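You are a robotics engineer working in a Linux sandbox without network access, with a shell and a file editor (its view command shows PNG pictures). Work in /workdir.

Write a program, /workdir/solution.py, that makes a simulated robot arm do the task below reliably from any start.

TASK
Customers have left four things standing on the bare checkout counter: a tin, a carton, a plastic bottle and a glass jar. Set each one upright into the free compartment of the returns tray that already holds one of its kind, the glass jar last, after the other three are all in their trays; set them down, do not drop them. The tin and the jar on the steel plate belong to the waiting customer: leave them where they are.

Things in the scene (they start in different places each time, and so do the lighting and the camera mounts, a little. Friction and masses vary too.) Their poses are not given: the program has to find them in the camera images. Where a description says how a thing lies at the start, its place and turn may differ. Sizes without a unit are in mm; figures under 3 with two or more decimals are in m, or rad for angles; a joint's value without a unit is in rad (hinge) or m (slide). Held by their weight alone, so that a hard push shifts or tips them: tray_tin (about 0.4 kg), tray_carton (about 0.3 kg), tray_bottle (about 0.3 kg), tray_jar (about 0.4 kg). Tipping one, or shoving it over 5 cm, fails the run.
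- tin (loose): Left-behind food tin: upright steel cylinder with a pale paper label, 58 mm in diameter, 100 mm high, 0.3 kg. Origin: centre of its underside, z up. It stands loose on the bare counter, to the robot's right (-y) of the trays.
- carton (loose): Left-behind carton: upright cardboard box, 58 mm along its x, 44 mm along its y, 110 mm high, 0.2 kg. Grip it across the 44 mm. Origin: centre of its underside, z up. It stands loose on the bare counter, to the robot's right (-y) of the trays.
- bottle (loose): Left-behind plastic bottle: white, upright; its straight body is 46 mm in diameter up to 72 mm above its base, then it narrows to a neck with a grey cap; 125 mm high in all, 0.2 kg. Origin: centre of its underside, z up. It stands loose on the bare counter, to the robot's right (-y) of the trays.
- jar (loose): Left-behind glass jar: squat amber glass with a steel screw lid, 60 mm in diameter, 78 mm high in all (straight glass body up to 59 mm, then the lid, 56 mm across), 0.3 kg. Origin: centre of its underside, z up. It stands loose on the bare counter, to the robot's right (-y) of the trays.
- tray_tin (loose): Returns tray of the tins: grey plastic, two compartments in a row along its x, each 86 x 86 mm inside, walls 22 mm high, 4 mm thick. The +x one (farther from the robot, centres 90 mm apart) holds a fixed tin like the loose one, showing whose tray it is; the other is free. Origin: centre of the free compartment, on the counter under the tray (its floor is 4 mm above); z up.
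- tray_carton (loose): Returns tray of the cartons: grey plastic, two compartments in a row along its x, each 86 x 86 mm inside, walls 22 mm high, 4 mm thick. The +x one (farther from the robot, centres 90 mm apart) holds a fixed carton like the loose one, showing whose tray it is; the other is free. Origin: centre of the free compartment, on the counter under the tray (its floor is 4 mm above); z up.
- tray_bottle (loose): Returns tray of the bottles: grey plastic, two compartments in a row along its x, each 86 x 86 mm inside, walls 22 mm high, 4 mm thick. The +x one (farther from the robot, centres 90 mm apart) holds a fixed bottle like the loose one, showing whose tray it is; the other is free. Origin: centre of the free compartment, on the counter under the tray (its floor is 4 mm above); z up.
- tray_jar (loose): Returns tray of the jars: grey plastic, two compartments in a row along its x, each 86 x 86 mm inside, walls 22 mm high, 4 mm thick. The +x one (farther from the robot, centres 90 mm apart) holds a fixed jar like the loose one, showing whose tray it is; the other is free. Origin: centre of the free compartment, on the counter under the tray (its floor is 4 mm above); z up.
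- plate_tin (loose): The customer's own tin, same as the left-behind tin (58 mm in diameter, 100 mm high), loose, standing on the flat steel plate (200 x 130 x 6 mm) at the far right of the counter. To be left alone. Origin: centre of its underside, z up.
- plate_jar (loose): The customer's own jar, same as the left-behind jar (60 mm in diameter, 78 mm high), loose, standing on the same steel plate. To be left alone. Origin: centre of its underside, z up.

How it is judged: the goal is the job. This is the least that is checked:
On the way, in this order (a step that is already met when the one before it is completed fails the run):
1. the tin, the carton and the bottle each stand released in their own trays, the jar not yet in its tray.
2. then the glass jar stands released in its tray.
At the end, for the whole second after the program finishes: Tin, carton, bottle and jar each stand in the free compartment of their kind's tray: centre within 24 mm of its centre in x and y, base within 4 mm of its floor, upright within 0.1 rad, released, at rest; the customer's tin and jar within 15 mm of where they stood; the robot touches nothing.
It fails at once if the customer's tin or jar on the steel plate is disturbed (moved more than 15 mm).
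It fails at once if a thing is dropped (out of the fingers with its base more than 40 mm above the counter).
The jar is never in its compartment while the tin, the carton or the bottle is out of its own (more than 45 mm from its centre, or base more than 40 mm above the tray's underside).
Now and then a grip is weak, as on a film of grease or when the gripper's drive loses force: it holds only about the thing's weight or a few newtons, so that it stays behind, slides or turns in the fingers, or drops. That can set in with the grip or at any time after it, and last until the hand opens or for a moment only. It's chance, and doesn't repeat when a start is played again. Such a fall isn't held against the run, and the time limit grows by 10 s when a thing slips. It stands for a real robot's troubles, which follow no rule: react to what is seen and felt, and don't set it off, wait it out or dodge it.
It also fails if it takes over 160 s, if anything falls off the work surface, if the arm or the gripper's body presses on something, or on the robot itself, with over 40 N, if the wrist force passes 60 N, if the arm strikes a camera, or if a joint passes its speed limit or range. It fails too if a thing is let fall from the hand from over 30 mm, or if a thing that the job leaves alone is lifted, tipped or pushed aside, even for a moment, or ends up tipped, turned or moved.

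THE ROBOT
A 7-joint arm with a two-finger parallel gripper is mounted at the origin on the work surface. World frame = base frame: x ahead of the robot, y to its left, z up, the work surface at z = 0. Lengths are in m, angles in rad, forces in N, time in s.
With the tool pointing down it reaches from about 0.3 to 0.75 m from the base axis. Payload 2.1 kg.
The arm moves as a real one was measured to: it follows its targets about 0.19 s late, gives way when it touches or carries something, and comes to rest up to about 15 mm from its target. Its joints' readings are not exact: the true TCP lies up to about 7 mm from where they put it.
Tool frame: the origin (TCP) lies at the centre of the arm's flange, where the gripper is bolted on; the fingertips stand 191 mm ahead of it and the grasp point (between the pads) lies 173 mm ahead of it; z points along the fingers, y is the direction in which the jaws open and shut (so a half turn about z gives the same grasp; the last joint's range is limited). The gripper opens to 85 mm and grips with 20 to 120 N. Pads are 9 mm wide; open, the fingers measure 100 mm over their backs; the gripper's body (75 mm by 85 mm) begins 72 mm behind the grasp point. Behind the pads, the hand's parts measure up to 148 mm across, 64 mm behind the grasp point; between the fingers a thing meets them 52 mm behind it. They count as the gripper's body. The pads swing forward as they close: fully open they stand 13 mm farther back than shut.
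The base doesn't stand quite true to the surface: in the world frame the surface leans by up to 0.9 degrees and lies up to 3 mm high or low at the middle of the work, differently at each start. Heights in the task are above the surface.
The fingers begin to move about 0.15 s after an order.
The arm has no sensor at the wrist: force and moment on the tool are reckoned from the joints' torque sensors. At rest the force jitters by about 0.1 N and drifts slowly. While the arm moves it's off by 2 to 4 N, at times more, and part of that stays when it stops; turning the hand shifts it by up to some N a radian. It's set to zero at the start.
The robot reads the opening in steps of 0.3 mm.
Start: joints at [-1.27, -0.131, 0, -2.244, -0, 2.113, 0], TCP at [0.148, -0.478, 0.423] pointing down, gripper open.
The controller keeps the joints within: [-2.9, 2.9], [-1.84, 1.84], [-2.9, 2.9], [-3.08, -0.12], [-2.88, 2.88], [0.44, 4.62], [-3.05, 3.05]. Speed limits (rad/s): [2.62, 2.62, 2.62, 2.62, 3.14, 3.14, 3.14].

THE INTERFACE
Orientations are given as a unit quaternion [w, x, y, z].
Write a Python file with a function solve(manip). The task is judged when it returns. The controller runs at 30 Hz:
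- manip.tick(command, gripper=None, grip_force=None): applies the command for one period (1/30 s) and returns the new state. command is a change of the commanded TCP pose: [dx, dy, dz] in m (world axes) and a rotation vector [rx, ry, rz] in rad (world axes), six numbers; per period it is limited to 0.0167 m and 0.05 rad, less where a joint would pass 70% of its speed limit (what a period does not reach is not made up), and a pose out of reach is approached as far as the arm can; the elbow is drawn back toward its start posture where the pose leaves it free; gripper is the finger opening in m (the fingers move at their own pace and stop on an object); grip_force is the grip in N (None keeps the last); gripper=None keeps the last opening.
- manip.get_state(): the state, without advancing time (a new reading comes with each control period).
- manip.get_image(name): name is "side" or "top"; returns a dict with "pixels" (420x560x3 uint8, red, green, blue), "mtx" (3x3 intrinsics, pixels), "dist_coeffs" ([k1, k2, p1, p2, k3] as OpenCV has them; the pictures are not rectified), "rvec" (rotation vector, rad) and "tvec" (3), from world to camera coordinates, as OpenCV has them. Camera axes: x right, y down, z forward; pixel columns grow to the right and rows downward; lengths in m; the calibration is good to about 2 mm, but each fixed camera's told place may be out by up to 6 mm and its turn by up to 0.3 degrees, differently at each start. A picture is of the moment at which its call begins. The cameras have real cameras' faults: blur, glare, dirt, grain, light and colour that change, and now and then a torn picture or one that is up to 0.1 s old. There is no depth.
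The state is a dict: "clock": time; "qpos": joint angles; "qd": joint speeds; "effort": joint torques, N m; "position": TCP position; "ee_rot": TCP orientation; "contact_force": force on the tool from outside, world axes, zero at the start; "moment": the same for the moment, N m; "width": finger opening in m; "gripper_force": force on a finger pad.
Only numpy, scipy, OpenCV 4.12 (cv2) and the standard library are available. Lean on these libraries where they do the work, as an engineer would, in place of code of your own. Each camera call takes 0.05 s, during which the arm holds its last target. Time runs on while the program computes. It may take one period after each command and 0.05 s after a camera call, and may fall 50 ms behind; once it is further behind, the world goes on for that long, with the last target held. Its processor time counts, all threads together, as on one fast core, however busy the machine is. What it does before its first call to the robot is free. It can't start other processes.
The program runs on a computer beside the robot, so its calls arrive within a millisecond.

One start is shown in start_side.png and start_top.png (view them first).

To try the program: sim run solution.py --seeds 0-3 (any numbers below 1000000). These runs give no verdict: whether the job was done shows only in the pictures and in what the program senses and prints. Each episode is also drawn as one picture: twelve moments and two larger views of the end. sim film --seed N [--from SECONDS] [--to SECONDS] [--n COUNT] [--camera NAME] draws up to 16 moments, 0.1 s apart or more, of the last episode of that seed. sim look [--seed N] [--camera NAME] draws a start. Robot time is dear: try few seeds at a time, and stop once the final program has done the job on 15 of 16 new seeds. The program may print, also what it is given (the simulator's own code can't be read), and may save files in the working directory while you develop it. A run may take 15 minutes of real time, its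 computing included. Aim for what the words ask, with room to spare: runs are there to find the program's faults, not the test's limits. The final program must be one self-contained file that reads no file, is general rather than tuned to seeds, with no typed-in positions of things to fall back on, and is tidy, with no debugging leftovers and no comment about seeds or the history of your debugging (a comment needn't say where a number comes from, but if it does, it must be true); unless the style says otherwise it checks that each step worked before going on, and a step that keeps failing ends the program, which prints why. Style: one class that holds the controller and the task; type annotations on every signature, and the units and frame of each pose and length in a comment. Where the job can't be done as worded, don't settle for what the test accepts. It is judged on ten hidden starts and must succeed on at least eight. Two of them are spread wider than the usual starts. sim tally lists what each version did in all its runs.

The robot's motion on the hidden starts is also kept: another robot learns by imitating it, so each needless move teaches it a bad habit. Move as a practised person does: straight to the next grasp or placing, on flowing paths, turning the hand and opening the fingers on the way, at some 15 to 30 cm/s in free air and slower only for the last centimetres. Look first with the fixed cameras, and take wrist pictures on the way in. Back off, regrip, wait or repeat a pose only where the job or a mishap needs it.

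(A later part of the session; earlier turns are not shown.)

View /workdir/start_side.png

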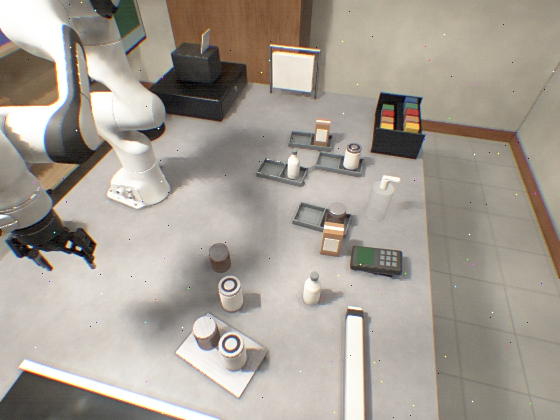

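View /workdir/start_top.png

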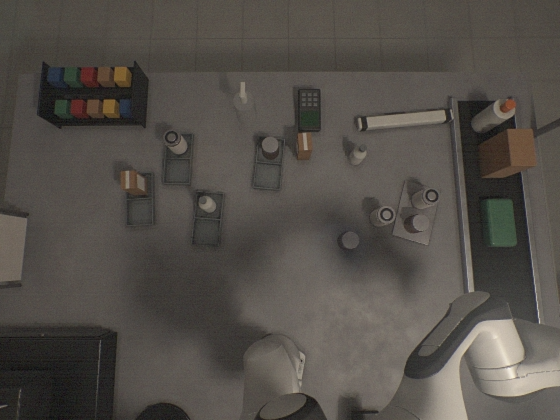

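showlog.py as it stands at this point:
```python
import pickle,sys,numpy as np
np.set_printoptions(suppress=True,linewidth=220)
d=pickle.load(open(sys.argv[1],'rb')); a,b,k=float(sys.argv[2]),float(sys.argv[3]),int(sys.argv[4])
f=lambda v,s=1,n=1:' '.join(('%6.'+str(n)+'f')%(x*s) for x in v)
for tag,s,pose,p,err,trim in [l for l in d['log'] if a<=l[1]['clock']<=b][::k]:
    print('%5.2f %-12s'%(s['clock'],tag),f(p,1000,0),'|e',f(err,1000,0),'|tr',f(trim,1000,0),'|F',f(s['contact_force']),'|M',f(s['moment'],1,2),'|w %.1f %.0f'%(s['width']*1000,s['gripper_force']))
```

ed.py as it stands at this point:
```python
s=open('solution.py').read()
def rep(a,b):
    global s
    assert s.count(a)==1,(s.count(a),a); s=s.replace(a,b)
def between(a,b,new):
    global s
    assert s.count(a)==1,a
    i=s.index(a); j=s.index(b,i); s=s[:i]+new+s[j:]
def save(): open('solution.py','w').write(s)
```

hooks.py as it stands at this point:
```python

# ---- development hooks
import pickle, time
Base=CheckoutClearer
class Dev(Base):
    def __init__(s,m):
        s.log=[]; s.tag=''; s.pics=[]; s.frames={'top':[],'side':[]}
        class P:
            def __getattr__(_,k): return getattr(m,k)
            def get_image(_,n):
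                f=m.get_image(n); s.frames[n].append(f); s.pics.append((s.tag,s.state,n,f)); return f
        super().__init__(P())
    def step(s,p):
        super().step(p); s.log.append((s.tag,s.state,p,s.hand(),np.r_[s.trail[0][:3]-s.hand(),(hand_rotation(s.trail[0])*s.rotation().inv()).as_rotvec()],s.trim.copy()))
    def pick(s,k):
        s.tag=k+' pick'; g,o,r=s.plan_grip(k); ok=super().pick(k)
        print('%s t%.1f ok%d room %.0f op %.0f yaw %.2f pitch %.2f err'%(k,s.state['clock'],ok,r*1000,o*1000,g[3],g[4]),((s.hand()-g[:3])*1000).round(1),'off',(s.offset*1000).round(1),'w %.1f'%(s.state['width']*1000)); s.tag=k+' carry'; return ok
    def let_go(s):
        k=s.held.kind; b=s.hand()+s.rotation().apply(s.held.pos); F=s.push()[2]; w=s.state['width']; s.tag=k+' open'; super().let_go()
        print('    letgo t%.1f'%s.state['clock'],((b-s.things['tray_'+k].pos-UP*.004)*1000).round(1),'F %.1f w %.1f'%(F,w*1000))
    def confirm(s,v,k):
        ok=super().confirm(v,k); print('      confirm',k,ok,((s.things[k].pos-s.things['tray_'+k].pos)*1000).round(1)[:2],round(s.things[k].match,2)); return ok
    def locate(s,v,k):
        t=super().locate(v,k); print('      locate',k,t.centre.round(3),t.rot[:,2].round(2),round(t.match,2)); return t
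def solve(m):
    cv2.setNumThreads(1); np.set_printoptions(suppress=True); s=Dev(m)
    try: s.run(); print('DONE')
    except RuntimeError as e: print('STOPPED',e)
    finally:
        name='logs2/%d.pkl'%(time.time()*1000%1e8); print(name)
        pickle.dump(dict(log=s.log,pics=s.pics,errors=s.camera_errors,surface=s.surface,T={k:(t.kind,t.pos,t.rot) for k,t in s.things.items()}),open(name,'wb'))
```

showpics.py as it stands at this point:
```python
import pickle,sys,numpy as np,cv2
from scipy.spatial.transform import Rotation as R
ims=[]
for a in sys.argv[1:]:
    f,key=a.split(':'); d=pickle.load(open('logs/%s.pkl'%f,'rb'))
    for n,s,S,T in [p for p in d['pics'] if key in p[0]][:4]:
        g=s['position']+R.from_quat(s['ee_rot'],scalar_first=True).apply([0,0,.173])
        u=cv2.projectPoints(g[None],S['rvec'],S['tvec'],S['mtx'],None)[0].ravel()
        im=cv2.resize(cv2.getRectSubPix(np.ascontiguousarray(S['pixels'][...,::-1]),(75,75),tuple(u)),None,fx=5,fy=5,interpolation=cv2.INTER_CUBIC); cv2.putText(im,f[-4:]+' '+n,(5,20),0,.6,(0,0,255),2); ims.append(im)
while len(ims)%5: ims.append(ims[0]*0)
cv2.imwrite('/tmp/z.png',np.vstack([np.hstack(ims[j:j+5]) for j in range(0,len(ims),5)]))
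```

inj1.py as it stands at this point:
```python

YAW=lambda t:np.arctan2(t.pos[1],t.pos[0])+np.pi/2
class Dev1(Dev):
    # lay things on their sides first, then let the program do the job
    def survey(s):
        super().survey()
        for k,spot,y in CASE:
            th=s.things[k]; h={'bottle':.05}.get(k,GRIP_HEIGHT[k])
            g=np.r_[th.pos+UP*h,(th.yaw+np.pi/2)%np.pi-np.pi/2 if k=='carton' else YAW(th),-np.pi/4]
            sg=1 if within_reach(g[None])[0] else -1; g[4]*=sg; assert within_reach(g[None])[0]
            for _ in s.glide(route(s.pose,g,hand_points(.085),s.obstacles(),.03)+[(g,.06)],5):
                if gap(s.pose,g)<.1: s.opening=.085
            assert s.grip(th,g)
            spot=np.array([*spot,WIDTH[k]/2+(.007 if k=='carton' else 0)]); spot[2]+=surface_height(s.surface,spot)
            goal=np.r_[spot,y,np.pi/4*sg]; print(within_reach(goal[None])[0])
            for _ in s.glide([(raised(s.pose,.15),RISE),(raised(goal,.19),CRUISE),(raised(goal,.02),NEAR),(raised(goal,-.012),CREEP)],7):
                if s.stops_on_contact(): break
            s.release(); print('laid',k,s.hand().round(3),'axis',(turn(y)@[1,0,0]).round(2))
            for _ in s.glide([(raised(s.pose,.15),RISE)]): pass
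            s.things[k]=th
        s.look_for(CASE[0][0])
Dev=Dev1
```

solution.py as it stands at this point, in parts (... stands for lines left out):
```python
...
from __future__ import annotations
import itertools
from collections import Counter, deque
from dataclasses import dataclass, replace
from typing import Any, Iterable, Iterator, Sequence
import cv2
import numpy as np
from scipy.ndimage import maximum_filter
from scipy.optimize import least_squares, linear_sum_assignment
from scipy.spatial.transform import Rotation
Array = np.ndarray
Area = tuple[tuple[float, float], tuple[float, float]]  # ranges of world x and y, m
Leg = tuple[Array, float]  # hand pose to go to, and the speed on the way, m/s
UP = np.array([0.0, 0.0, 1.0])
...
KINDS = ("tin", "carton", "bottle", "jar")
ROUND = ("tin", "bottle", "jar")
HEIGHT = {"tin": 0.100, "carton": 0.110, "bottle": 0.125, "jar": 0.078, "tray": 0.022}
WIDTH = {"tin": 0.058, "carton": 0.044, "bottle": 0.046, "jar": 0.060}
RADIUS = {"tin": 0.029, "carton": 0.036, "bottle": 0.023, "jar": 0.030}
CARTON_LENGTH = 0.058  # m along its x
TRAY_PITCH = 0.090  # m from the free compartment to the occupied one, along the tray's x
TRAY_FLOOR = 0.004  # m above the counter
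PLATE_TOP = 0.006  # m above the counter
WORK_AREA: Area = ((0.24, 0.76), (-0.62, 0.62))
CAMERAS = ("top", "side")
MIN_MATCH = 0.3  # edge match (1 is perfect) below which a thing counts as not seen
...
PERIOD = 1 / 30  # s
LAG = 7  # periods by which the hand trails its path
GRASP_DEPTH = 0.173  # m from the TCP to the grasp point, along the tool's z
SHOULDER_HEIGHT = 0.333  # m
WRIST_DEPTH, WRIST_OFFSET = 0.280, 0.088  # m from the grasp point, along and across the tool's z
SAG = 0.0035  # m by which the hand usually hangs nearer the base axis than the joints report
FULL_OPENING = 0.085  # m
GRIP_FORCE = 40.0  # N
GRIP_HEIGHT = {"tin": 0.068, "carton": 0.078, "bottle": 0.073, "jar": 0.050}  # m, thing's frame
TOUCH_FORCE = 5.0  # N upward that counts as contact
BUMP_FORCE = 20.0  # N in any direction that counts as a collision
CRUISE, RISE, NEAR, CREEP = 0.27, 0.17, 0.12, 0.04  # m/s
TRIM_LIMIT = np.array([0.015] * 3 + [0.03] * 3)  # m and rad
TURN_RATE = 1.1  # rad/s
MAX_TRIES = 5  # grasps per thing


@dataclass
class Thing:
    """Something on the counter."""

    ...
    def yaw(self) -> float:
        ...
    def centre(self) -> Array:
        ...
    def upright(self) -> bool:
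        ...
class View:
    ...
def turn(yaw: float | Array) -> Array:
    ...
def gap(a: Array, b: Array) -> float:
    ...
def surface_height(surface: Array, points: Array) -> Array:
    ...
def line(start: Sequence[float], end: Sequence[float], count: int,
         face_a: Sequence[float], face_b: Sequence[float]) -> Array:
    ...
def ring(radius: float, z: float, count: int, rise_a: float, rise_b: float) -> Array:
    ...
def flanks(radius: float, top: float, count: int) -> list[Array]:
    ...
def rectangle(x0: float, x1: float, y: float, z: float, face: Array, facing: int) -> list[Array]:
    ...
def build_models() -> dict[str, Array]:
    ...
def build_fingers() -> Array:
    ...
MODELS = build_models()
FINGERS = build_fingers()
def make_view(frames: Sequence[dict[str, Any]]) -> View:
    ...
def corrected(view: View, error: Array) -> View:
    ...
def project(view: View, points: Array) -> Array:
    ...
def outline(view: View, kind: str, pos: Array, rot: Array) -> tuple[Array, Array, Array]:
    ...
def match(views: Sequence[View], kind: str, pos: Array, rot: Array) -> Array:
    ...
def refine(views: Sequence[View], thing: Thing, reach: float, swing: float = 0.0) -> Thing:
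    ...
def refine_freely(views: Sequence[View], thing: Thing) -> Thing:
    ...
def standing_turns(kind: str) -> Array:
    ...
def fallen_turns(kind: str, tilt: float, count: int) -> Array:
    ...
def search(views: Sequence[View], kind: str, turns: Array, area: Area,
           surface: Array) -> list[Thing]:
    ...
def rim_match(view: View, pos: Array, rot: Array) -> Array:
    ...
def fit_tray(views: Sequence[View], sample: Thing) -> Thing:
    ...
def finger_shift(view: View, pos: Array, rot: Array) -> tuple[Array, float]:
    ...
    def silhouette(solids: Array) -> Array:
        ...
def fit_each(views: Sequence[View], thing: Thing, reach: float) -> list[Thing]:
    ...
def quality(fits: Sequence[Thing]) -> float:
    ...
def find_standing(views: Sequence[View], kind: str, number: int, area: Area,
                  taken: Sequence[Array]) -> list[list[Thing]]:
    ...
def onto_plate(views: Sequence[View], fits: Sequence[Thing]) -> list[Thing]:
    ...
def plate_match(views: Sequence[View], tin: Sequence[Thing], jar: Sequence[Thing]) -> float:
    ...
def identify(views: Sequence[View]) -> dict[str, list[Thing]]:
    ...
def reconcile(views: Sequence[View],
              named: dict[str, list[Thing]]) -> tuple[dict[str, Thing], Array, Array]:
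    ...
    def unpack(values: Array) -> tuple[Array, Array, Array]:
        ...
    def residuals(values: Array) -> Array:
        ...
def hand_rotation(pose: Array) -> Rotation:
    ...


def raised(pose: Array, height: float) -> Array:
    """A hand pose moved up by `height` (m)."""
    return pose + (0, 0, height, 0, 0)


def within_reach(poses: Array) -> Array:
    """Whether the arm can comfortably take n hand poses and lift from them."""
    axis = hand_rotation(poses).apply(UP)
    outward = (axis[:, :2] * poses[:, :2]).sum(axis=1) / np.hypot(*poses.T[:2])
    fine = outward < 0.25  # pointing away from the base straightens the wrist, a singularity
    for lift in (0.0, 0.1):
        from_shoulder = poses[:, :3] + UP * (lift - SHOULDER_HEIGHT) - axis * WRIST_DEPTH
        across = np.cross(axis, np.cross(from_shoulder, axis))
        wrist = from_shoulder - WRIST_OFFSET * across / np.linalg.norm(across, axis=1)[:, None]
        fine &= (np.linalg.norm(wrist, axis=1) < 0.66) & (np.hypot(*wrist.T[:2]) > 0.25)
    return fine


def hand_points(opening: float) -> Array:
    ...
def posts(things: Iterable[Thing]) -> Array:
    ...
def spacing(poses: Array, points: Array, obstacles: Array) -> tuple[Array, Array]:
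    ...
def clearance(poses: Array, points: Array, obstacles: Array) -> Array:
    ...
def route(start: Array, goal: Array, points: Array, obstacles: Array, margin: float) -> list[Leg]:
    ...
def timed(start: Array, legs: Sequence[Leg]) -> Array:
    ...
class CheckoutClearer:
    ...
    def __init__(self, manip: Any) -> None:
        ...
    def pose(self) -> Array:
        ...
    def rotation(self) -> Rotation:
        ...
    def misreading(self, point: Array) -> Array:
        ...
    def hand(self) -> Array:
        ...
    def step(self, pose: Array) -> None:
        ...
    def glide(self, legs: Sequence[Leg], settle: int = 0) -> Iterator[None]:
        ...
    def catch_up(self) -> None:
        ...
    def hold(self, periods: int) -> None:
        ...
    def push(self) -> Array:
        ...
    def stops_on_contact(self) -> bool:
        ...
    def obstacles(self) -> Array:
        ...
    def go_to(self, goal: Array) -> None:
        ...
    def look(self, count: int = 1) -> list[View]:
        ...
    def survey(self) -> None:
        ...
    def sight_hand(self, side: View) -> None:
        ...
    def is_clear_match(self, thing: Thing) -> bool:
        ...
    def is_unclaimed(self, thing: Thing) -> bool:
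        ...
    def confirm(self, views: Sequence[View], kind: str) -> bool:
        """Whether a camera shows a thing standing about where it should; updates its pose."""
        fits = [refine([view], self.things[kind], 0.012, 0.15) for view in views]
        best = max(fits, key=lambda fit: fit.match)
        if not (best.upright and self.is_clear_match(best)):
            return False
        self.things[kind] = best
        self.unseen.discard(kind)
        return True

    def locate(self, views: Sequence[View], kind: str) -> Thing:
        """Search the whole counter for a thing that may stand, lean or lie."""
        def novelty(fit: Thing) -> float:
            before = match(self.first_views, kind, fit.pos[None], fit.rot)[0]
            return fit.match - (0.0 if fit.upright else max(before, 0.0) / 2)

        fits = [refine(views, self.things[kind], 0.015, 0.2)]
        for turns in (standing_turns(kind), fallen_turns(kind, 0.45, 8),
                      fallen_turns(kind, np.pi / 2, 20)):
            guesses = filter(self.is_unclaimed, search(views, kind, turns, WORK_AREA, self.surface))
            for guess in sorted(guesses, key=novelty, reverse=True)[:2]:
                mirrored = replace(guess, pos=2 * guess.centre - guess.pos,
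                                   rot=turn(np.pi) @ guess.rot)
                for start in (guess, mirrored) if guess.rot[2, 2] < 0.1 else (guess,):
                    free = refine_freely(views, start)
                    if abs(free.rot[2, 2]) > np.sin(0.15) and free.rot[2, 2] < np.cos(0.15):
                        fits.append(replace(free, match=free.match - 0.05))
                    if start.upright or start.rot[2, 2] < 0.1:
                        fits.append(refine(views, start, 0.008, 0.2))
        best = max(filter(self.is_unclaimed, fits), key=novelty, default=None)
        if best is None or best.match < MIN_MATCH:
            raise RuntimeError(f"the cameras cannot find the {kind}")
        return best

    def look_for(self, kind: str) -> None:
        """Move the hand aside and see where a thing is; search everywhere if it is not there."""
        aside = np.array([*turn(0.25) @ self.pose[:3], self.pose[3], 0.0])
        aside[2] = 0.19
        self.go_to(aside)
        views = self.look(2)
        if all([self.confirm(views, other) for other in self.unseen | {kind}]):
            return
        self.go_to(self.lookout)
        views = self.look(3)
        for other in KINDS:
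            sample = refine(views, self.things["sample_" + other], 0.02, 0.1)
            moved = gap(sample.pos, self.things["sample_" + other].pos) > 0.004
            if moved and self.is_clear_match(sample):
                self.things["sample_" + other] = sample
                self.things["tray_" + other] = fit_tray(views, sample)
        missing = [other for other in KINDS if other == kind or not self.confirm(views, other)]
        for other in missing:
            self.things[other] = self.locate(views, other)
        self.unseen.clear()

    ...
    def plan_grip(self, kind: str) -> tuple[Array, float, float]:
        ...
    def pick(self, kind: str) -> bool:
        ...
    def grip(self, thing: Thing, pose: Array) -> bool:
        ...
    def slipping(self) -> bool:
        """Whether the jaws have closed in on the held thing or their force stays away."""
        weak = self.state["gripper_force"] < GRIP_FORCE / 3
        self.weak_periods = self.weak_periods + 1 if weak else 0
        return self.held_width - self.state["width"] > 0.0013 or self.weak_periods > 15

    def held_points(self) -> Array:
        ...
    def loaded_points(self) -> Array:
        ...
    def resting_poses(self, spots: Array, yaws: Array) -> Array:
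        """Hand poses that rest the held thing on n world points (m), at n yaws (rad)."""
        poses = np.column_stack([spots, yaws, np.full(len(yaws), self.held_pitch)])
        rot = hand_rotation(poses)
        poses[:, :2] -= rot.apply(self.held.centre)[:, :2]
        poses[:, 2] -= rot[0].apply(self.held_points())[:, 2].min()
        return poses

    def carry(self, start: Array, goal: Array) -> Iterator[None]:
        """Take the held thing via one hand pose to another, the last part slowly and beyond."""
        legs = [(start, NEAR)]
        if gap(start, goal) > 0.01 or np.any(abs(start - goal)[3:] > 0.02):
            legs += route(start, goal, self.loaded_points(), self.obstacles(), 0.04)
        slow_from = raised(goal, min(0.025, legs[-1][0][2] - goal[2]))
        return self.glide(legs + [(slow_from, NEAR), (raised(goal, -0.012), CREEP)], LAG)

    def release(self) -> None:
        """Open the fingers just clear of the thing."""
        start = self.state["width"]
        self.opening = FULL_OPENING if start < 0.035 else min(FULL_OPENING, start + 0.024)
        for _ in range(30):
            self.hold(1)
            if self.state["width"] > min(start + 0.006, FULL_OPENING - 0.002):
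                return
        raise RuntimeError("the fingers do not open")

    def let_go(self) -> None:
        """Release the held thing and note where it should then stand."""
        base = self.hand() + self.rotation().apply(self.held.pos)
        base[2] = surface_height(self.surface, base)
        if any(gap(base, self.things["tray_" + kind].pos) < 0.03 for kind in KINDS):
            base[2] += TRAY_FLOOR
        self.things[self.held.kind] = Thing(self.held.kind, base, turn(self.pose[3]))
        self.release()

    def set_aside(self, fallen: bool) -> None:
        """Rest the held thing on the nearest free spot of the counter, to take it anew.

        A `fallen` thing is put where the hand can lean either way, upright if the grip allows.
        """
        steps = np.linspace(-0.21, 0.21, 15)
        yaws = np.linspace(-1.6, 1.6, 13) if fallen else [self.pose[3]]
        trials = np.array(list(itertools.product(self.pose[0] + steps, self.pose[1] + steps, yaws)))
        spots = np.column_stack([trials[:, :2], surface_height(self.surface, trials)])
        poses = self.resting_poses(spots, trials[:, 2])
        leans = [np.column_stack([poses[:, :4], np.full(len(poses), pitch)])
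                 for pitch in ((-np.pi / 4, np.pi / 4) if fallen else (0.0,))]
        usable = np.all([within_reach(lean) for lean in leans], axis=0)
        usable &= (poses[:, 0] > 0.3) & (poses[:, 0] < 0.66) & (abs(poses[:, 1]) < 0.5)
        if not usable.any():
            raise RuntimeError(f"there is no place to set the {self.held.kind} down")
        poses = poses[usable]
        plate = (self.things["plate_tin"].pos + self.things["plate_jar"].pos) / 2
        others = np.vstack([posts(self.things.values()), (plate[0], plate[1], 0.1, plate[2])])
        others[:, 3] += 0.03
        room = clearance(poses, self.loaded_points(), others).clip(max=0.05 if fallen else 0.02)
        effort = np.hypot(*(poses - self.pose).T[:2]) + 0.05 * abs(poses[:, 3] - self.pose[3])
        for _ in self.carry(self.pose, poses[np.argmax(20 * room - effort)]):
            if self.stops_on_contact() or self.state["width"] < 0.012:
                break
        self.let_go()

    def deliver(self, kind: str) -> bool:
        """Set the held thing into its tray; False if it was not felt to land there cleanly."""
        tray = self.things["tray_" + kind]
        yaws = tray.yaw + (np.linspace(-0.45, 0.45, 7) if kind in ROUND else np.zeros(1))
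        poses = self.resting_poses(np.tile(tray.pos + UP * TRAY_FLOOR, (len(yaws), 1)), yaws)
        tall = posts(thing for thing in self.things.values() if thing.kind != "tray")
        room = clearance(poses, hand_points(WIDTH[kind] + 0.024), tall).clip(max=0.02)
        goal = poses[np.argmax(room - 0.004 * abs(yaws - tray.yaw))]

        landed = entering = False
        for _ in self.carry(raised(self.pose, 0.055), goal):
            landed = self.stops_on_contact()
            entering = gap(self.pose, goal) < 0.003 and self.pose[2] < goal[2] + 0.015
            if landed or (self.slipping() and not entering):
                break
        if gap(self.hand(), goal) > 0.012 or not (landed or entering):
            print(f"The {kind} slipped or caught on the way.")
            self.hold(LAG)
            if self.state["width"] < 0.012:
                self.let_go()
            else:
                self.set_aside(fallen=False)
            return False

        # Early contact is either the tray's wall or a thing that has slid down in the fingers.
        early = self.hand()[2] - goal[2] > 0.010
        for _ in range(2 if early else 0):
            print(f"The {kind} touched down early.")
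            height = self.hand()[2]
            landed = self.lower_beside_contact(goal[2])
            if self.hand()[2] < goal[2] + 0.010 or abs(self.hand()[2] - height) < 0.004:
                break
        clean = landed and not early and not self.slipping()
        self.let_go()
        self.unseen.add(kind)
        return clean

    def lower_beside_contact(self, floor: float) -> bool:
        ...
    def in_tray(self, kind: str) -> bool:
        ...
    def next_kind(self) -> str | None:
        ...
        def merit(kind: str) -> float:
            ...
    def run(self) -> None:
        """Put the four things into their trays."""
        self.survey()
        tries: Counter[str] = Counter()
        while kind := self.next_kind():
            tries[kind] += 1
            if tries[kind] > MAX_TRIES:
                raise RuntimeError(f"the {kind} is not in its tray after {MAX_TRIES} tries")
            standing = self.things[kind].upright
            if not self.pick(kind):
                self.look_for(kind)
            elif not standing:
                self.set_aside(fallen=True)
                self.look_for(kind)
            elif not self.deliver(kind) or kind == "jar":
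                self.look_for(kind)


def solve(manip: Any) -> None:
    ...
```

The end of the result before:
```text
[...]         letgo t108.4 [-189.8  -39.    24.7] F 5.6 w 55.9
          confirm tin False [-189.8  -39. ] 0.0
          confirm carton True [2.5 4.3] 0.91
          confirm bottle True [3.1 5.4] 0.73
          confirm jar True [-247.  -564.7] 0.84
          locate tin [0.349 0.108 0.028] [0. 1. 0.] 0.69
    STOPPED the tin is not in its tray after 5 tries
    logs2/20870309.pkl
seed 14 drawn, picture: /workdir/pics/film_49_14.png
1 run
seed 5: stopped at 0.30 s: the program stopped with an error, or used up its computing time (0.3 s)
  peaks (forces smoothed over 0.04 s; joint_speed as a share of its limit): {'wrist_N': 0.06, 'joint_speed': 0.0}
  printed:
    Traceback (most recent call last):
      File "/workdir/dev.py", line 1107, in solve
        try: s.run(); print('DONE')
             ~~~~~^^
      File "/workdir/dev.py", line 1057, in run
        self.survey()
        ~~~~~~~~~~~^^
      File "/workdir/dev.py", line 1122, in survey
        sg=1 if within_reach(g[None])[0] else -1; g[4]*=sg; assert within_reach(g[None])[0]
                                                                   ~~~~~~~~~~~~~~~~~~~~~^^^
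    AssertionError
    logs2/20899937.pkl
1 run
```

```bash
cd /workdir; python3 showlog.py logs2/20870309.pkl 38.6 41 2 | cut -c1-42,128-; python3 - <<'E'
from ed import *
rep('''def within_reach(poses: Array) -> Array:
    """Whether the arm can comfortably take n hand poses and lift from them."""''','''def within_reach(poses: Array, spare: float = 0.0) -> Array:
    """Whether the arm can take n hand poses and lift from them, with `spare` (m) in hand."""''')
rep("outward < 0.25  # pointing away from the base straightens the wrist, a singularity","outward < 0.25 - 5 * spare  # pointing away from the base nears a wrist singularity")
rep("(np.linalg.norm(wrist, axis=1) < 0.66) & (np.hypot(*wrist.T[:2]) > 0.25)","np.linalg.norm(wrist, axis=1) < 0.68 - spare\n        fine &= np.hypot(*wrist.T[:2]) > 0.23 + spare")
rep("within_reach(lean) for","within_reach(lean, 0.025) for")
rep("a camera shows a thing standing about where it should;","a camera shows a thing about where it should be;")
rep("if not (best.upright and self.is_clear_match(best)):","if not self.is_clear_match(best):")
between("    def locate(","        for turns in (standing",'''    def locate(self, views: Sequence[View], last: Thing) -> Thing:
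        """Search the whole counter for a thing that may stand, lean or lie, given its last pose."""
        def novelty(fit: Thing) -> float:
            before = match(self.first_views, kind, fit.pos[None], fit.rot)[0]
            return fit.match - (0.0 if fit.upright else max(before, 0.0) / 2)

        kind = last.kind
        fits = [refine(views, last, 0.015, 0.2)]
''')
between("    def look_for(","        self.go_to(self.lookout)",'''    def look_for(self, kind: str) -> None:
        """Move the hand aside and see that a thing is where it should be, or else search."""
        aside = np.array([*turn(0.25) @ self.pose[:3], self.pose[3], 0.0])
        aside[2] = 0.19
        self.go_to(aside)
        views = self.look(2)
        if not all([self.confirm(views, other) for other in self.unseen | {kind}]):
            self.survey_again(kind)

    def survey_again(self, lost: str) -> None:
        """Clear the cameras' view, find a lost thing, and see whether anything else has moved."""
''')
between("        missing = [other for","        self.unseen.clear()",'''        missing = {kind: self.things.pop(kind) for kind in KINDS
                   if kind == lost or not self.confirm(views, kind)}
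        while missing:
            found = [self.locate(views, last) for last in missing.values()]
            surest = max(found, key=lambda thing: thing.match)
            self.things[surest.kind] = surest
            del missing[surest.kind]
''')
between("    def let_go","    def set_aside",'''    def let_go(self) -> None:
        """Release the held thing and note where it should then be."""
        pos = self.hand() + self.rotation().apply(self.held.pos)
        rot = hand_rotation(self.pose).as_matrix() @ self.held.rot
        pos[2] = surface_height(self.surface, pos)
        if rot[2, 2] > 0.5:
            rot = turn(self.pose[3]) @ turn(np.arctan2(-self.held.rot[1, 0], abs(self.held.rot[1, 1])))
        pos[2] -= (MODELS[self.held.kind][:, 0] @ rot[2]).min()
        if any(gap(pos, self.things["tray_" + kind].pos) < 0.03 for kind in KINDS):
            pos[2] += TRAY_FLOOR
        self.things[self.held.kind] = Thing(self.held.kind, pos, rot)
        self.release()

''')
rep("""            rot = turn(self.pose[3]) @ turn(np.arctan2(-self.held.rot[1, 0], abs(self.held.rot[1, 1])))
""","""            rot = turn(np.arctan2(rot[1, 0], rot[0, 0]))
""")
rep("""            if not self.pick(kind):
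                self.look_for(kind)
""","""            if not self.pick(kind):
                (self.look_for if tries[kind] == 1 else self.survey_again)(kind)
""")
rep("MAX_TRIES = 5","MAX_TRIES = 6")
save()
h=open('hooks.py').read().replace("print('      locate',k,","print('      locate',k.kind,"); open('hooks.py','w').write(h)
E
(cat solution.py hooks.py; echo "CASE=[('tin',(.36,.2),.5),('jar',(.36,0),1.5)]"; cat inj1.py) > dev.py; sim run dev.py --seeds 14; sed -i 's/; assert within_reach(g\[None\])\[0\]//' inj1.py;  (cat solution.py hooks.py; echo "CASE=[('carton',(.42,-.2),0)]"; cat inj1.py | sed 's/sg=1 if within_reach(g\[None\])\[0\] else -1/sg=-1/; s/goal=np.r_\[spot,y,/goal=np.r_[spot,1.15,/') > dev2.py; python3 - <<'E'
import pickle,numpy as np
for f in ['18133968','18140625','18145256','18159701','18277440','18283228','18267933','18301761']:
    k,p,r=pickle.load(open('logs/%s.pkl'%f,'rb'))['T']['carton']; print(f,p.round(2),np.arctan2(r[1,0],r[0,0]).round(2))
E
```

```text
38.62 carton pick     495   -208     80 |e  8 |F    0.7    0.5    0.2 |M   0.05   0.05  -0.06 |w 64.2 0
38.68 carton pick     495   -207     80 |e  8 |F    0.1   -0.7    1.5 |M  -0.41   0.25  -0.07 |w 54.2 1
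38.75 carton pick     496   -208     80 |e  8 |F    0.5   -1.4    0.2 |M  -0.37   0.11  -0.04 |w 44.2 1
38.82 carton carry    496   -209     80 |e  8 |F    1.0   -0.3   -2.2 |M  -0.14   0.00  -0.07 |w 43.1 41
38.88 carton carry    496   -209     80 |e  8 |F   -0.2   -0.3    1.1 |M  -0.22   0.32  -0.03 |w 43.1 41
38.95 carton carry    496   -209     80 |e  8 |F    0.2   -0.6    0.1 |M  -0.14   0.06  -0.05 |w 43.1 41
39.02 carton carry    496   -209     80 |e  8 |F    0.4   -1.4   -1.3 |M  -0.24  -0.01  -0.02 |w 43.6 11
39.08 carton carry    495   -209     80 |e  8 |F    0.4   -1.3   -1.6 |M  -0.27  -0.00  -0.01 |w 43.9 8
39.15 carton carry    496   -209     80 |e  9 |F    0.1   -1.2   -2.7 |M  -0.26   0.05  -0.00 |w 43.9 8
39.22 carton carry    496   -209     81 |e  9 |F    1.1   -0.2   -2.0 |M   0.01   0.18  -0.14 |w 43.9 8
39.28 carton carry    497   -209     83 |e  9 |F    1.2   -0.2   -1.7 |M   0.15   0.16  -0.14 |w 43.9 8
39.35 carton carry    498   -210     87 |e  9 |F   -0.2   -0.4   -2.8 |M  -0.19   0.05   0.03 |w 43.9 8
39.42 carton carry    498   -210     94 |e  9 |F    0.4    0.3   -2.3 |M  -0.29   0.11  -0.05 |w 43.9 7
39.48 carton carry    497   -209    104 |e 10 |F    0.5    0.5   -3.1 |M  -0.45   0.12  -0.07 |w 43.9 5
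39.55 carton carry    497   -208    115 |e 10 |F    1.7   -2.1   -1.6 |M  -0.31   0.17  -0.16 |w 43.6 7
39.62 carton carry    495   -205    127 |e  9 |F    0.5   -1.0   -3.9 |M  -0.16   0.12  -0.06 |w 41.7 44
39.68 carton carry    495   -201    138 |e  8 |F    1.1    0.5   -1.9 |M  -0.03   0.13  -0.10 |w 41.7 44
39.75 carton carry    495   -197    146 |e  7 |F    0.9   -0.5   -1.6 |M  -0.00   0.06  -0.06 |w 41.7 44
39.82 carton carry    495   -194    151 |e  6 |F    0.6    0.6   -2.8 |M  -0.18   0.02  -0.04 |w 41.7 44
39.88 carton carry    494   -192    153 |e  5 |F    0.4    0.9   -3.1 |M  -0.12   0.03  -0.03 |w 41.7 44
39.95 carton carry    493   -191    152 |e  4 |F    1.3    1.3   -4.3 |M  -0.22   0.01  -0.09 |w 41.7 44
40.02 carton carry    490   -190    149 |e  2 |F    0.4    0.7   -3.2 |M  -0.12   0.04  -0.03 |w 41.7 44
40.08 carton carry    488   -189    147 |e  1 |F   -0.3    0.6   -1.8 |M   0.04   0.05   0.00 |w 41.7 44
40.15 carton carry    485   -188    144 |e  1 |F    0.3    0.2   -2.6 |M  -0.04   0.05  -0.04 |w 41.7 44
40.22 carton carry    484   -188    140 |e -0 |F   -0.6    1.2   -2.9 |M  -0.11   0.07   0.01 |w 41.7 44
40.28 carton carry    484   -188    136 |e -1 |F    0.5    1.6   -0.8 |M   0.05   0.09  -0.09 |w 41.7 44
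40.35 carton carry    485   -189    129 |e -1 |F    0.3    0.7   -1.4 |M   0.03   0.03  -0.05 |w 41.7 44
40.42 carton carry    486   -190    122 |e -2 |F    1.0    0.8   -3.5 |M  -0.14   0.04  -0.10 |w 41.7 44
40.48 carton carry    486   -191    115 |e -2 |F   -7.1    4.7   25.6 |M   1.21   2.14   0.00 |w 41.7 47
40.55 carton open     487   -192    115 |e -3 |F   -2.2    3.3    7.4 |M   0.82   0.72   0.00 |w 41.7 46
40.62 carton open     488   -192    115 |e -3 |F   -2.2    2.5    6.2 |M   0.69   0.74   0.00 |w 41.7 46
40.68 carton open     487   -192    115 |e -3 |F    0.5    0.2   -2.5 |M  -0.05  -0.01  -0.02 |w 43.1 14
40.75 carton open     487   -192    115 |e -3 |F    0.3    0.5   -0.5 |M  -0.03   0.09  -0.05 |w 52.5 0
40.82 carton open     487   -192    115 |e -3 |F    0.5    1.0   -0.7 |M  -0.08   0.08  -0.06 |w 62.5 0
40.88 carton open     487   -192    115 |e -3 |F    0.9    1.0   -0.7 |M  -0.08   0.09  -0.10 |w 65.6 0
40.95 carton open     487   -192    115 |e -3 |F    1.0    1.0   -0.7 |M  -0.09   0.08  -0.10 |w 65.6 0
seed 14: ran (63.38 s, 1.39 s of it while the program computed)
  peaks (forces smoothed over 0.04 s; joint_speed as a share of its limit): {'wrist_N': 17.69, 'joint_speed': 0.69}
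  printed:
    True
    laid tin [0.362 0.197 0.05 ] axis [0.88 0.48 0.  ]
    True
    laid jar [ 0.362 -0.001  0.025] axis [0.07 1.   0.  ]
          confirm tin False [ -53.7 -416.4] 0.82
          confirm carton True [ 100.5 -479.5] 0.85
          confirm bottle True [ 203.3 -106.7] 0.59
          confirm jar False [-248.5 -677.2] 0.85
          locate tin [ 0.357 -0.002  0.028] [-0.02 -1.    0.  ] 0.65
          locate jar [ 0.358 -0.01   0.029] [0.02 1.   0.  ] 0.71
          locate tin [0.346 0.177 0.027] [0.92 0.39 0.  ] 0.59
    tin t32.2 ok1 room 20 op 85 yaw 0.40 pitch 0.00 err [1.2 0.  1.7] off [-4.7  1.9  4. ] w 56.2
        letgo t35.3 [-246.4   93.4   27.2] F 6.8 w 55.9
          confirm tin True [-237.8   79.9] 0.77
    tin t39.3 ok1 room 45 op 85 yaw -1.06 pitch 0.00 err [ 1.1  0.5 -1.4] off [-3.8  0.9  2.6] w 55.9
        letgo t40.1 [-237.8   84.5   24.1] F 5.3 w 55.9
          confirm tin True [-240.    87.6] 0.76
    tin t44.1 ok1 room 38 op 85 yaw -1.07 pitch 0.00 err [ 0.4  1.9 -1.2] off [-3.   0.1  1.4] w 55.9
        letgo t44.9 [-239.    88.9   24.1] F 6.4 w 55.9
          confirm tin True [-243.    94.5] 0.77
    tin t48.9 ok1 room 32 op 85 yaw -1.08 pitch 0.00 err [ 0.1  1.6 -0.8] off [-2.8 -0.6  0.6] w 55.9
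        letgo t50.8 [-246.    70.2   24.1] F 10.1 w 55.9
          confirm tin True [-249.4   78.6] 0.72
    tin t54.7 ok1 room 47 op 85 yaw -1.05 pitch 0.00 err [-0.3  1.7 -0.7] off [-3.1 -1.3  0. ] w 55.9
        letgo t55.5 [-248.4   79.1   24.3] F 5.2 w 55.9
          confirm tin True [-245.6   80.7] 0.72
    tin t59.5 ok1 room 45 op 85 yaw -1.06 pitch 0.00 err [ 0.1  1.4 -0.6] off [-2.9 -1.8 -0.5] w 55.9
        letgo t60.3 [-244.3   81.6   24.1] F 5.7 w 55.9
          confirm tin True [-240.8   74.2] 0.74
    STOPPED the tin is not in its tray after 6 tries
    logs2/21170192.pkl
seed 14 drawn, picture: /workdir/pics/film_51_14.png
1 run
18133968 [ 0.66 -0.19  0.  ] 0.26
18140625 [ 0.45 -0.34 -0.  ] 2.85
18145256 [ 0.62 -0.29  0.  ] -0.12
18159701 [ 0.62 -0.36 -0.  ] 0.63
18277440 [ 0.34 -0.33 -0.01] 2.65
18283228 [ 0.47 -0.19 -0.  ] 2.4
18267933 [ 0.56 -0.14 -0.  ] 0.37
18301761 [ 0.54 -0.28 -0.  ] 2.99
```

```bash
cd /workdir; python3 - <<'E'
from ed import *
rep("self.weak_periods > 15","self.weak_periods > 3"); rep("or their force stays away","or have lost their force")
rep("self.obstacles(), 0.04)","self.obstacles(), 0.045)")
between("    def carry(","    def release",'''    def carry(self, start: Array, goal: Array, slow: float) -> Iterator[None]:
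        """Take the held thing via one hand pose to another, slowly from `slow` (m) above it.

        The path ends a little below the goal; the caller stops it at the touch.
        """
        legs = [(start, NEAR)]
        if gap(start, goal) > 0.01 or np.any(abs(start - goal)[3:] > 0.02):
            legs += route(start, goal, self.loaded_points(), self.obstacles(), 0.045)
        slow_from = raised(goal, min(slow, legs[-1][0][2] - goal[2]))
        return self.glide(legs + [(slow_from, NEAR), (raised(goal, -0.012), CREEP)], LAG)

''')
rep("0.055), goal)","0.055), goal, 0.025)")
rep("""        for _ in self.carry(self.pose, poses[np.argmax(20 * room - effort)]):""","""        goal = poses[np.argmax(20 * room.clip(max=0.03 if fallen else 0.02) - effort)]
        for _ in self.carry(self.pose, goal, 0.025 if fallen else 0.045):""")
rep("""        room = clearance(poses, self.loaded_points(), others).clip(max=0.05 if fallen else 0.02)
""","""        room = np.min([clearance(poses, self.loaded_points(), others)]
                      + [clearance(lean[usable], hand_points(FULL_OPENING), others) for lean in leans],
                      axis=0)
""")
save()
E
cat > t6.py <<'E'
from solution import *
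import pickle
d=pickle.load(open('logs2/21170192.pkl','rb')); c=CheckoutClearer.__new__(CheckoutClearer); c.things={k:Thing(*v) for k,v in d['T'].items()}
t=c.things['tin']; a=t.rot[:,2]; y=(np.arctan2(a[1],a[0])+np.pi/2)%np.pi-np.pi/2; P=np.array([[*(t.pos+a*.068),y,np.arctan2(turn(y)[:,0]@a,a[2])/2]]); print(P,within_reach(P))
for k,x in c.things.items(): print(k,x.pos.round(2),clearance(P,hand_points(.082),posts([x])).round(3))
E
python3 t6.py
```

```text
[[ 0.32676335  0.11227092  0.02743969 -1.05346318  0.78539816]] [ True]
sample_tin [0.62 0.11 0.  ] [0.176]
sample_carton [0.48 0.28 0.  ] [0.138]
sample_bottle [ 0.54 -0.07  0.  ] [0.074]
sample_jar [0.68 0.42 0.  ] [0.37]
plate_tin [ 0.54 -0.49  0.01] [0.423]
plate_jar [ 0.44 -0.45  0.01] [0.364]
carton [ 0.49 -0.21 -0.  ] [0.153]
bottle [ 0.65 -0.16 -0.  ] [0.221]
tray_tin [ 0.53  0.1  -0.  ] [0.064]
tray_carton [ 0.39  0.27 -0.  ] [0.066]
tray_bottle [ 0.45 -0.06 -0.  ] [0.063]
tray_jar [ 0.59  0.41 -0.  ] [0.279]
jar [ 0.36 -0.05  0.03] [-0.007]
tin [0.29 0.17 0.03] [0.006]
```

```bash
cd /workdir; (cat solution.py hooks.py; echo "CASE=[('tin',(.36,.2),.5),('jar',(.36,0),1.5)]"; cat inj1.py) > dev.py; sim run dev.py --seeds 14;  (cat solution.py hooks.py; echo "CASE=[('carton',(.42,-.05),1.3)]"; cat inj1.py | sed 's/sg=1 if within_reach(g\[None\])\[0\] else -1/sg=-1/') > dev.py; sim run dev.py --seeds 7
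cat > inj2.py <<'E'

class Dev2(Dev):
    n=0; drop=False
    def pick(s,k):
        s.n+=1
        if s.n==1: print('INJ finger on top'); g,_,_=s.plan_grip(k); s.things[k].pos=s.things[k].pos+turn(g[3])@[0,{'tin':.019,'carton':.026,'bottle':.026}[k],0]
        return super().pick(k)
    def deliver(s,k):
        s.m=getattr(s,'m',0)+1; t=s.things['tray_'+k]; p=t.pos.copy()
        if s.m==1: print('INJ wall y'); t.pos=p+[0,(.086-WIDTH[k])/2+.005,0]
        if s.m==2: print('INJ slid'); s.held.pos=s.held.pos-[0,0,.02]
        if s.m==3: print('INJ drop'); s.drop=True
        if s.m==5: print('INJ wall x'); t.pos=p-[(.086-WIDTH[k])/2+.007,0,0]
        r=super().deliver(k); t.pos=p; return r
    def carry(s,a,g,slow):
        if not s.drop: return super().carry(a,g,slow)
        s.drop=False
        def gen():
            b=raised(s.pose,.022)
            for i,_ in enumerate(s.glide([(b,NEAR),(b+[-.08,.16,0,0,0],CRUISE),(b+[-.08,.16,.1,0,0],CRUISE)],30)):
                if i==17: s.opening=.085
                if i==24: s.opening=0
                if 17<=i<34: continue
                yield
        return gen()
Dev=Dev2
E
cat solution.py hooks.py inj2.py > dev.py; sim run dev.py --seeds 16
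```

```text
seed 14: ran (99.69 s, 2.31 s of it while the program computed)
  peaks (forces smoothed over 0.04 s; joint_speed as a share of its limit): {'wrist_N': 15.26, 'joint_speed': 0.69}
  printed:
    True
    laid tin [0.362 0.197 0.05 ] axis [0.88 0.48 0.  ]
    True
    laid jar [ 0.362 -0.001  0.025] axis [0.07 1.   0.  ]
          confirm tin False [ -53.7 -416.4] 0.82
          confirm carton True [ 100.5 -479.5] 0.84
          confirm bottle True [ 203.3 -106.7] 0.58
          confirm jar False [-248.5 -677.2] 0.85
          locate tin [ 0.357 -0.002  0.028] [-0.02 -1.    0.  ] 0.64
          locate jar [ 0.357 -0.01   0.029] [0.04 1.   0.  ] 0.7
          locate tin [0.346 0.177 0.027] [0.92 0.39 0.  ] 0.59
    tin t33.0 ok1 room 20 op 85 yaw 0.40 pitch 0.00 err [1.4 0.  1.7] off [-4.9  1.8  4. ] w 55.9
        letgo t35.9 [-264.1  318.4   25. ] F 5.2 w 55.9
          confirm tin True [-251.6  309.9] 0.72
    tin t40.1 ok1 room 46 op 85 yaw -0.52 pitch 0.00 err [1.  3.5 0.6] off [-4.7  1.   2.7] w 55.9
        letgo t42.4 [-253.9  406.8   23.7] F 7.1 w 55.9
          confirm tin True [-255.3  402.6] 0.81
    tin t46.8 ok1 room 29 op 85 yaw -0.48 pitch 0.79 err [1.6 7.  3.7] off [-1.1  1.   2.3] w 56.2
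        letgo t49.8 [-219.9  371.1    7.8] F 5.3 w 56.2
          confirm tin True [-221.3  368. ] 0.77
    tin t54.2 ok1 room 86 op 85 yaw 0.15 pitch 0.00 err [1.3 2.1 2.1] off [-2.5  0.1  1.5] w 57.0
        letgo t58.0 [3.8 2.3 2.3] F 6.1 w 57.0
          confirm tin True [5.1 4.1] 0.89
    bottle t61.6 ok1 room 71 op 85 yaw -0.15 pitch 0.00 err [3.6 1.7 2. ] off [-2.7 -1.   0.7] w 43.9
        letgo t65.2 [ 2.   1.6 -3.7] F 5.5 w 43.9
          confirm bottle True [5.1 2.9] 0.61
    carton t68.3 ok1 room 40 op 85 yaw -0.23 pitch 0.00 err [2.2 0.1 2.1] off [-3.4 -2.1  1.1] w 43.1
        letgo t72.6 [ 1.5  1.5 -2.4] F 9.3 w 43.1
          confirm carton True [3.8 3.7] 0.89
    jar t76.2 ok1 room -3 op 84 yaw 1.53 pitch 0.00 err [1.7 1.2 0.5] off [-3.6 -2.5  1.1] w 57.8
        letgo t79.2 [-248.2 -669.3   28.1] F 5.5 w 57.8
          confirm jar True [-250.6 -668.9] 0.72
    jar t83.5 ok1 room 12 op 84 yaw 0.98 pitch 0.79 err [ 2.6 -0.1  2.4] off [-4.1 -4.1  1.4] w 58.1
        letgo t86.7 [-251.2 -654.4    5.2] F 7.2 w 58.1
          confirm jar True [-246.3 -654.4] 0.84
    jar t91.4 ok1 room 88 op 85 yaw 0.00 pitch 0.00 err [ 1.1 -0.6  1.3] off [-3.5 -3.3  1. ] w 58.4
        letgo t96.4 [3.6 2.7 2.4] F 6.6 w 58.4
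          confirm jar True [4.1 6.7] 0.9
    DONE
    logs2/21567164.pkl
seed 14 drawn, picture: /workdir/pics/film_52_14.png
1 run
seed 7: stopped at 126.55 s: the program stopped with an error, or used up its computing time (126.55 s, 3.5 s of it while the program computed)
  peaks (forces smoothed over 0.04 s; joint_speed as a share of its limit): {'wrist_N': 27.75, 'joint_speed': 0.67}
  printed:
    Traceback (most recent call last):
      File "/workdir/dev.py", line 1130, in solve
        pickle.dump(dict(log=s.log,pics=s.pics,errors=s.camera_errors,surface=s.surface,T={k:(t.kind,t.pos,t.rot) for k,t in s.things.items()}),open(name,'wb'))
        ~~~~~~~~~~~^^^^^^^^^^^^^^^^^^^^^^^^^^^^^^^^^^^^^^^^^^^^^^^^^^^^^^^^^^^^^^^^^^^^^^^^^^^^^^^^^^^^^^^^^^^^^^^^^^^^^^^^^^^^^^^^^^^^^^^^^^^^^^^^^^^^^^^^^^^^^
    OSError: [Errno 27] File too large
    True
    laid carton [ 0.43  -0.051  0.059] axis [0.27 0.96 0.  ]
          confirm carton False [ -82.3 -482.2] 0.81
          confirm tin True [  -4.4 -482.3] 0.78
          confirm bottle True [ -57.3 -102.5] 0.62
          confirm jar True [  41.1 -665.5] 0.75
          locate carton [ 0.43  -0.029  0.028] [0.2  0.98 0.  ] 0.46
    bottle t20.6 ok1 room 30 op 85 yaw 1.20 pitch 0.00 err [0.5 0.6 0.4] off [-2.7 -2.8 -1.5] w 43.9
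    The bottle touched down early.
        letgo t24.8 [10.9  2.3 74.6] F 5.8 w 43.9
          confirm bottle False [10.9  2.3] 0.0
          confirm tin True [  -4.8 -481.9] 0.78
          confirm carton True [  -8.7 -236. ] 0.83
          confirm jar True [  41.1 -665.5] 0.75
          locate bottle [ 0.317 -0.169  0.019] [-0.02 -1.    0.  ] 0.66
    bottle t34.6 ok1 room 38 op 85 yaw 1.55 pitch -0.79 err [ 3.7 -0.1 -1.8] off [-2.  -3.  -2.2] w 43.9
        letgo t37.8 [-144.4 -208.3   -6.9] F 6.7 w 43.9
          confirm bottle True [-146.6 -207.4] 0.6
    tin t42.9 ok1 room 38 op 85 yaw 0.00 pitch 0.00 err [ 1.3 -0.7  1.1] off [-3.  -3.1 -3.2] w 57.0
        letgo t47.0 [ 1.5 -0.5 -0.7] F 5.8 w 57.0
          confirm tin True [ 3.7 -2.3] 0.86
    bottle t51.8 ok1 room 85 op 85 yaw 0.00 pitch 0.00 err [ 1.6 -2.1 -0.4] off [-2.8 -2.8 -3.7] w 43.9
    The bottle touched down early.
        letgo t55.5 [ 7.9  2.2 73.9] F 5.2 w 43.9
          confirm bottle False [7.9 2.2] 0.0
          confirm tin True [ 3.7 -2.3] 0.86
          confirm carton True [  -8.7 -235.5] 0.82
          confirm jar True [  39.3 -663.3] 0.68
          locate bottle [ 0.446 -0.175  0.02 ] [ 0.24 -0.97  0.  ] 0.65
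    bottle t64.6 ok1 room 24 op 85 yaw -1.33 pitch 0.79 err [ 1.8 -0.   1.9] off [-3.1 -3.  -3.9] w 43.6
        letgo t69.3 [-109.7 -208.8   -7. ] F 5.4 w 43.6
          confirm bottle True [-107.  -205.7] 0.59
    bottle t74.3 ok1 room 65 op 85 yaw 0.00 pitch 0.00 err [ 2.1 -1.   0.9] off [-2.7 -2.9 -4.2] w 43.6
    The bottle touched down early.
        letgo t80.0 [14.8  2.7 -1. ] F 7.2 w 43.6
          confirm bottle True [18.3 -0. ] 0.65
    The hand did not get down to the carton.
    carton t84.3 ok0 room -13 op 68 yaw 1.31 pitch 0.00 err [ 8.9  4.8 87.7] off [-2.7 -2.9 -4.2] w 68.1
          confirm carton False [  -8.7 -235.5] 0.82
          confirm tin True [ 3.7 -2.3] 0.86
          confirm bottle True [17.4 -0.5] 0.73
          confirm jar True [  39.3 -663.3] 0.68
          locate carton [ 0.369 -0.027  0.021] [-0.02 -1.    0.  ] 0.87
    carton t94.4 ok1 room -3 op 82 yaw 1.55 pitch 0.00 err [ 1.7  1.5 -0.1] off [-2.7 -2.9 -4.2] w 56.7
        letgo t96.8 [-115.5 -113.5   13.3] F 15.3 w 56.7
          confirm carton True [-115.  -113.1] 0.95
    carton t103.4 ok1 room 32 op 85 yaw -1.54 pitch 0.79 err [ 2.2  0.9 -0.1] off [-1.9 -2.8 -4.7] w 57.0
        letgo t106.7 [-113.4 -195.4  -10. ] F 9.7 w 57.0
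          confirm carton True [-113.8 -204.3] 0.84
    carton t112.0 ok1 room 94 op 85 yaw 0.00 pitch 0.00 err [ 1.3 -0.4 -0.5] off [-2.9 -3.1 -4.5] w 43.1
        letgo t115.9 [ 1.2  0.  -0.7] F 7.9 w 43.1
          confirm carton True [ 2.1 -3.1] 0.81
    jar t119.7 ok1 room 62 op 85 yaw 0.00 pitch 0.00 err [5.2 0.3 2.1] off [-2.7 -3.6 -4.7] w 58.1
        letgo t124.6 [5.8 0.2 0.4] F 6.4 w 58.1
          confirm jar True [ 9.8 -2.4] 0.84
    DONE
    logs2/22038223.pkl
seed 7 drawn, picture: /workdir/pics/film_53_7.png
1 run
seed 16: ran (80.87 s, 0.88 s of it while the program computed)
  peaks (forces smoothed over 0.04 s; joint_speed as a share of its limit): {'wrist_N': 15.81, 'joint_speed': 0.58}
  printed:
    INJ finger on top
    carton t5.0 ok1 room 23 op 85 yaw -0.08 pitch 0.00 err [ 6.8 -3.5  2. ] off [-0.8 -4.6 -4.8] w 43.4
    INJ wall y
    The carton touched down early.
        letgo t11.7 [-6.5 -3.9  0.7] F 5.3 w 42.8
          confirm carton True [-6.  24.8] 0.87
    carton t16.1 ok1 room 40 op 85 yaw 0.07 pitch 0.00 err [-0.3 -0.3 -0.6] off [-0.3 -3.  -2.3] w 43.1
    INJ slid
    The carton touched down early.
        letgo t19.3 [ 2.5  0.8 18.6] F 5.5 w 43.1
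          confirm carton True [1.1 8.3] 0.83
    bottle t26.4 ok1 room 102 op 85 yaw 0.00 pitch 0.00 err [ 4.3  1.7 -0.2] off [-0.6 -4.9 -2.7] w 43.9
    INJ drop
    The bottle slipped or caught on the way.
        letgo t28.2 [ -79.7 -188.8   72. ] F 0.8 w 2.8
          confirm bottle False [ -79.7 -188.8] 0.0
          confirm tin True [ -80.2 -715.2] 0.8
          confirm carton True [ 4.2 -2.8] 0.84
          confirm jar True [ -78.9 -278.1] 0.85
          locate bottle [ 0.46  -0.095  0.023] [-0.62  0.78  0.  ] 0.61
    tin t36.4 ok1 room 131 op 85 yaw 0.00 pitch 0.00 err [ 1.8 -0.9  1.4] off [-1.1 -6.9 -1.6] w 57.0
        letgo t41.3 [ 3.6 -0.6 -3.8] F 7.2 w 57.0
          confirm tin True [7.1 0.8] 0.78
    bottle t45.3 ok1 room -15 op 70 yaw -0.90 pitch 0.00 err [ 6.5 -0.6  8.9] off [-1.1 -6.9 -1.6] w 43.4
        letgo t48.1 [-203.1 -214.    18.5] F 6.4 w 43.4
          confirm bottle True [-205.7 -212.7] 0.71
    bottle t54.5 ok1 room 45 op 85 yaw 1.54 pitch 0.79 err [ 1.4 -0.3 -1. ] off [-1.1 -6.9 -1.6] w 44.2
        letgo t57.7 [-203.9 -158.2    1.3] F 9.3 w 44.2
          confirm bottle True [-202.1 -150.2] 0.7
    bottle t63.2 ok1 room 80 op 85 yaw 0.00 pitch 0.00 err [ 1.6  0.1 -1.9] off [-1.  -7.4 -2.3] w 43.6
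    INJ wall x
        letgo t66.1 [ 3.6  0.3 -1.2] F 5.2 w 43.6
          confirm bottle True [-19.9 -14.3] 0.46
    bottle t68.8 ok1 room 37 op 85 yaw 0.00 pitch 0.00 err [0.6 0.8 0.9] off [-0.5 -7.6 -2. ] w 43.1
        letgo t71.2 [ 3.5  0.3 -0.7] F 7.1 w 43.1
          confirm bottle True [9.7 2.5] 0.61
    jar t74.2 ok1 room 48 op 85 yaw 0.15 pitch 0.00 err [ 2.1 -0.4  1.2] off [ 0.  -5.8 -0.3] w 58.4
        letgo t77.7 [ 1.7 -0.6 -0.5] F 6.9 w 58.4
          confirm jar True [ 6.6 -0.6] 0.9
    DONE
    logs2/22359903.pkl
seed 16 drawn, picture: /workdir/pics/film_54_16.png
1 run
```

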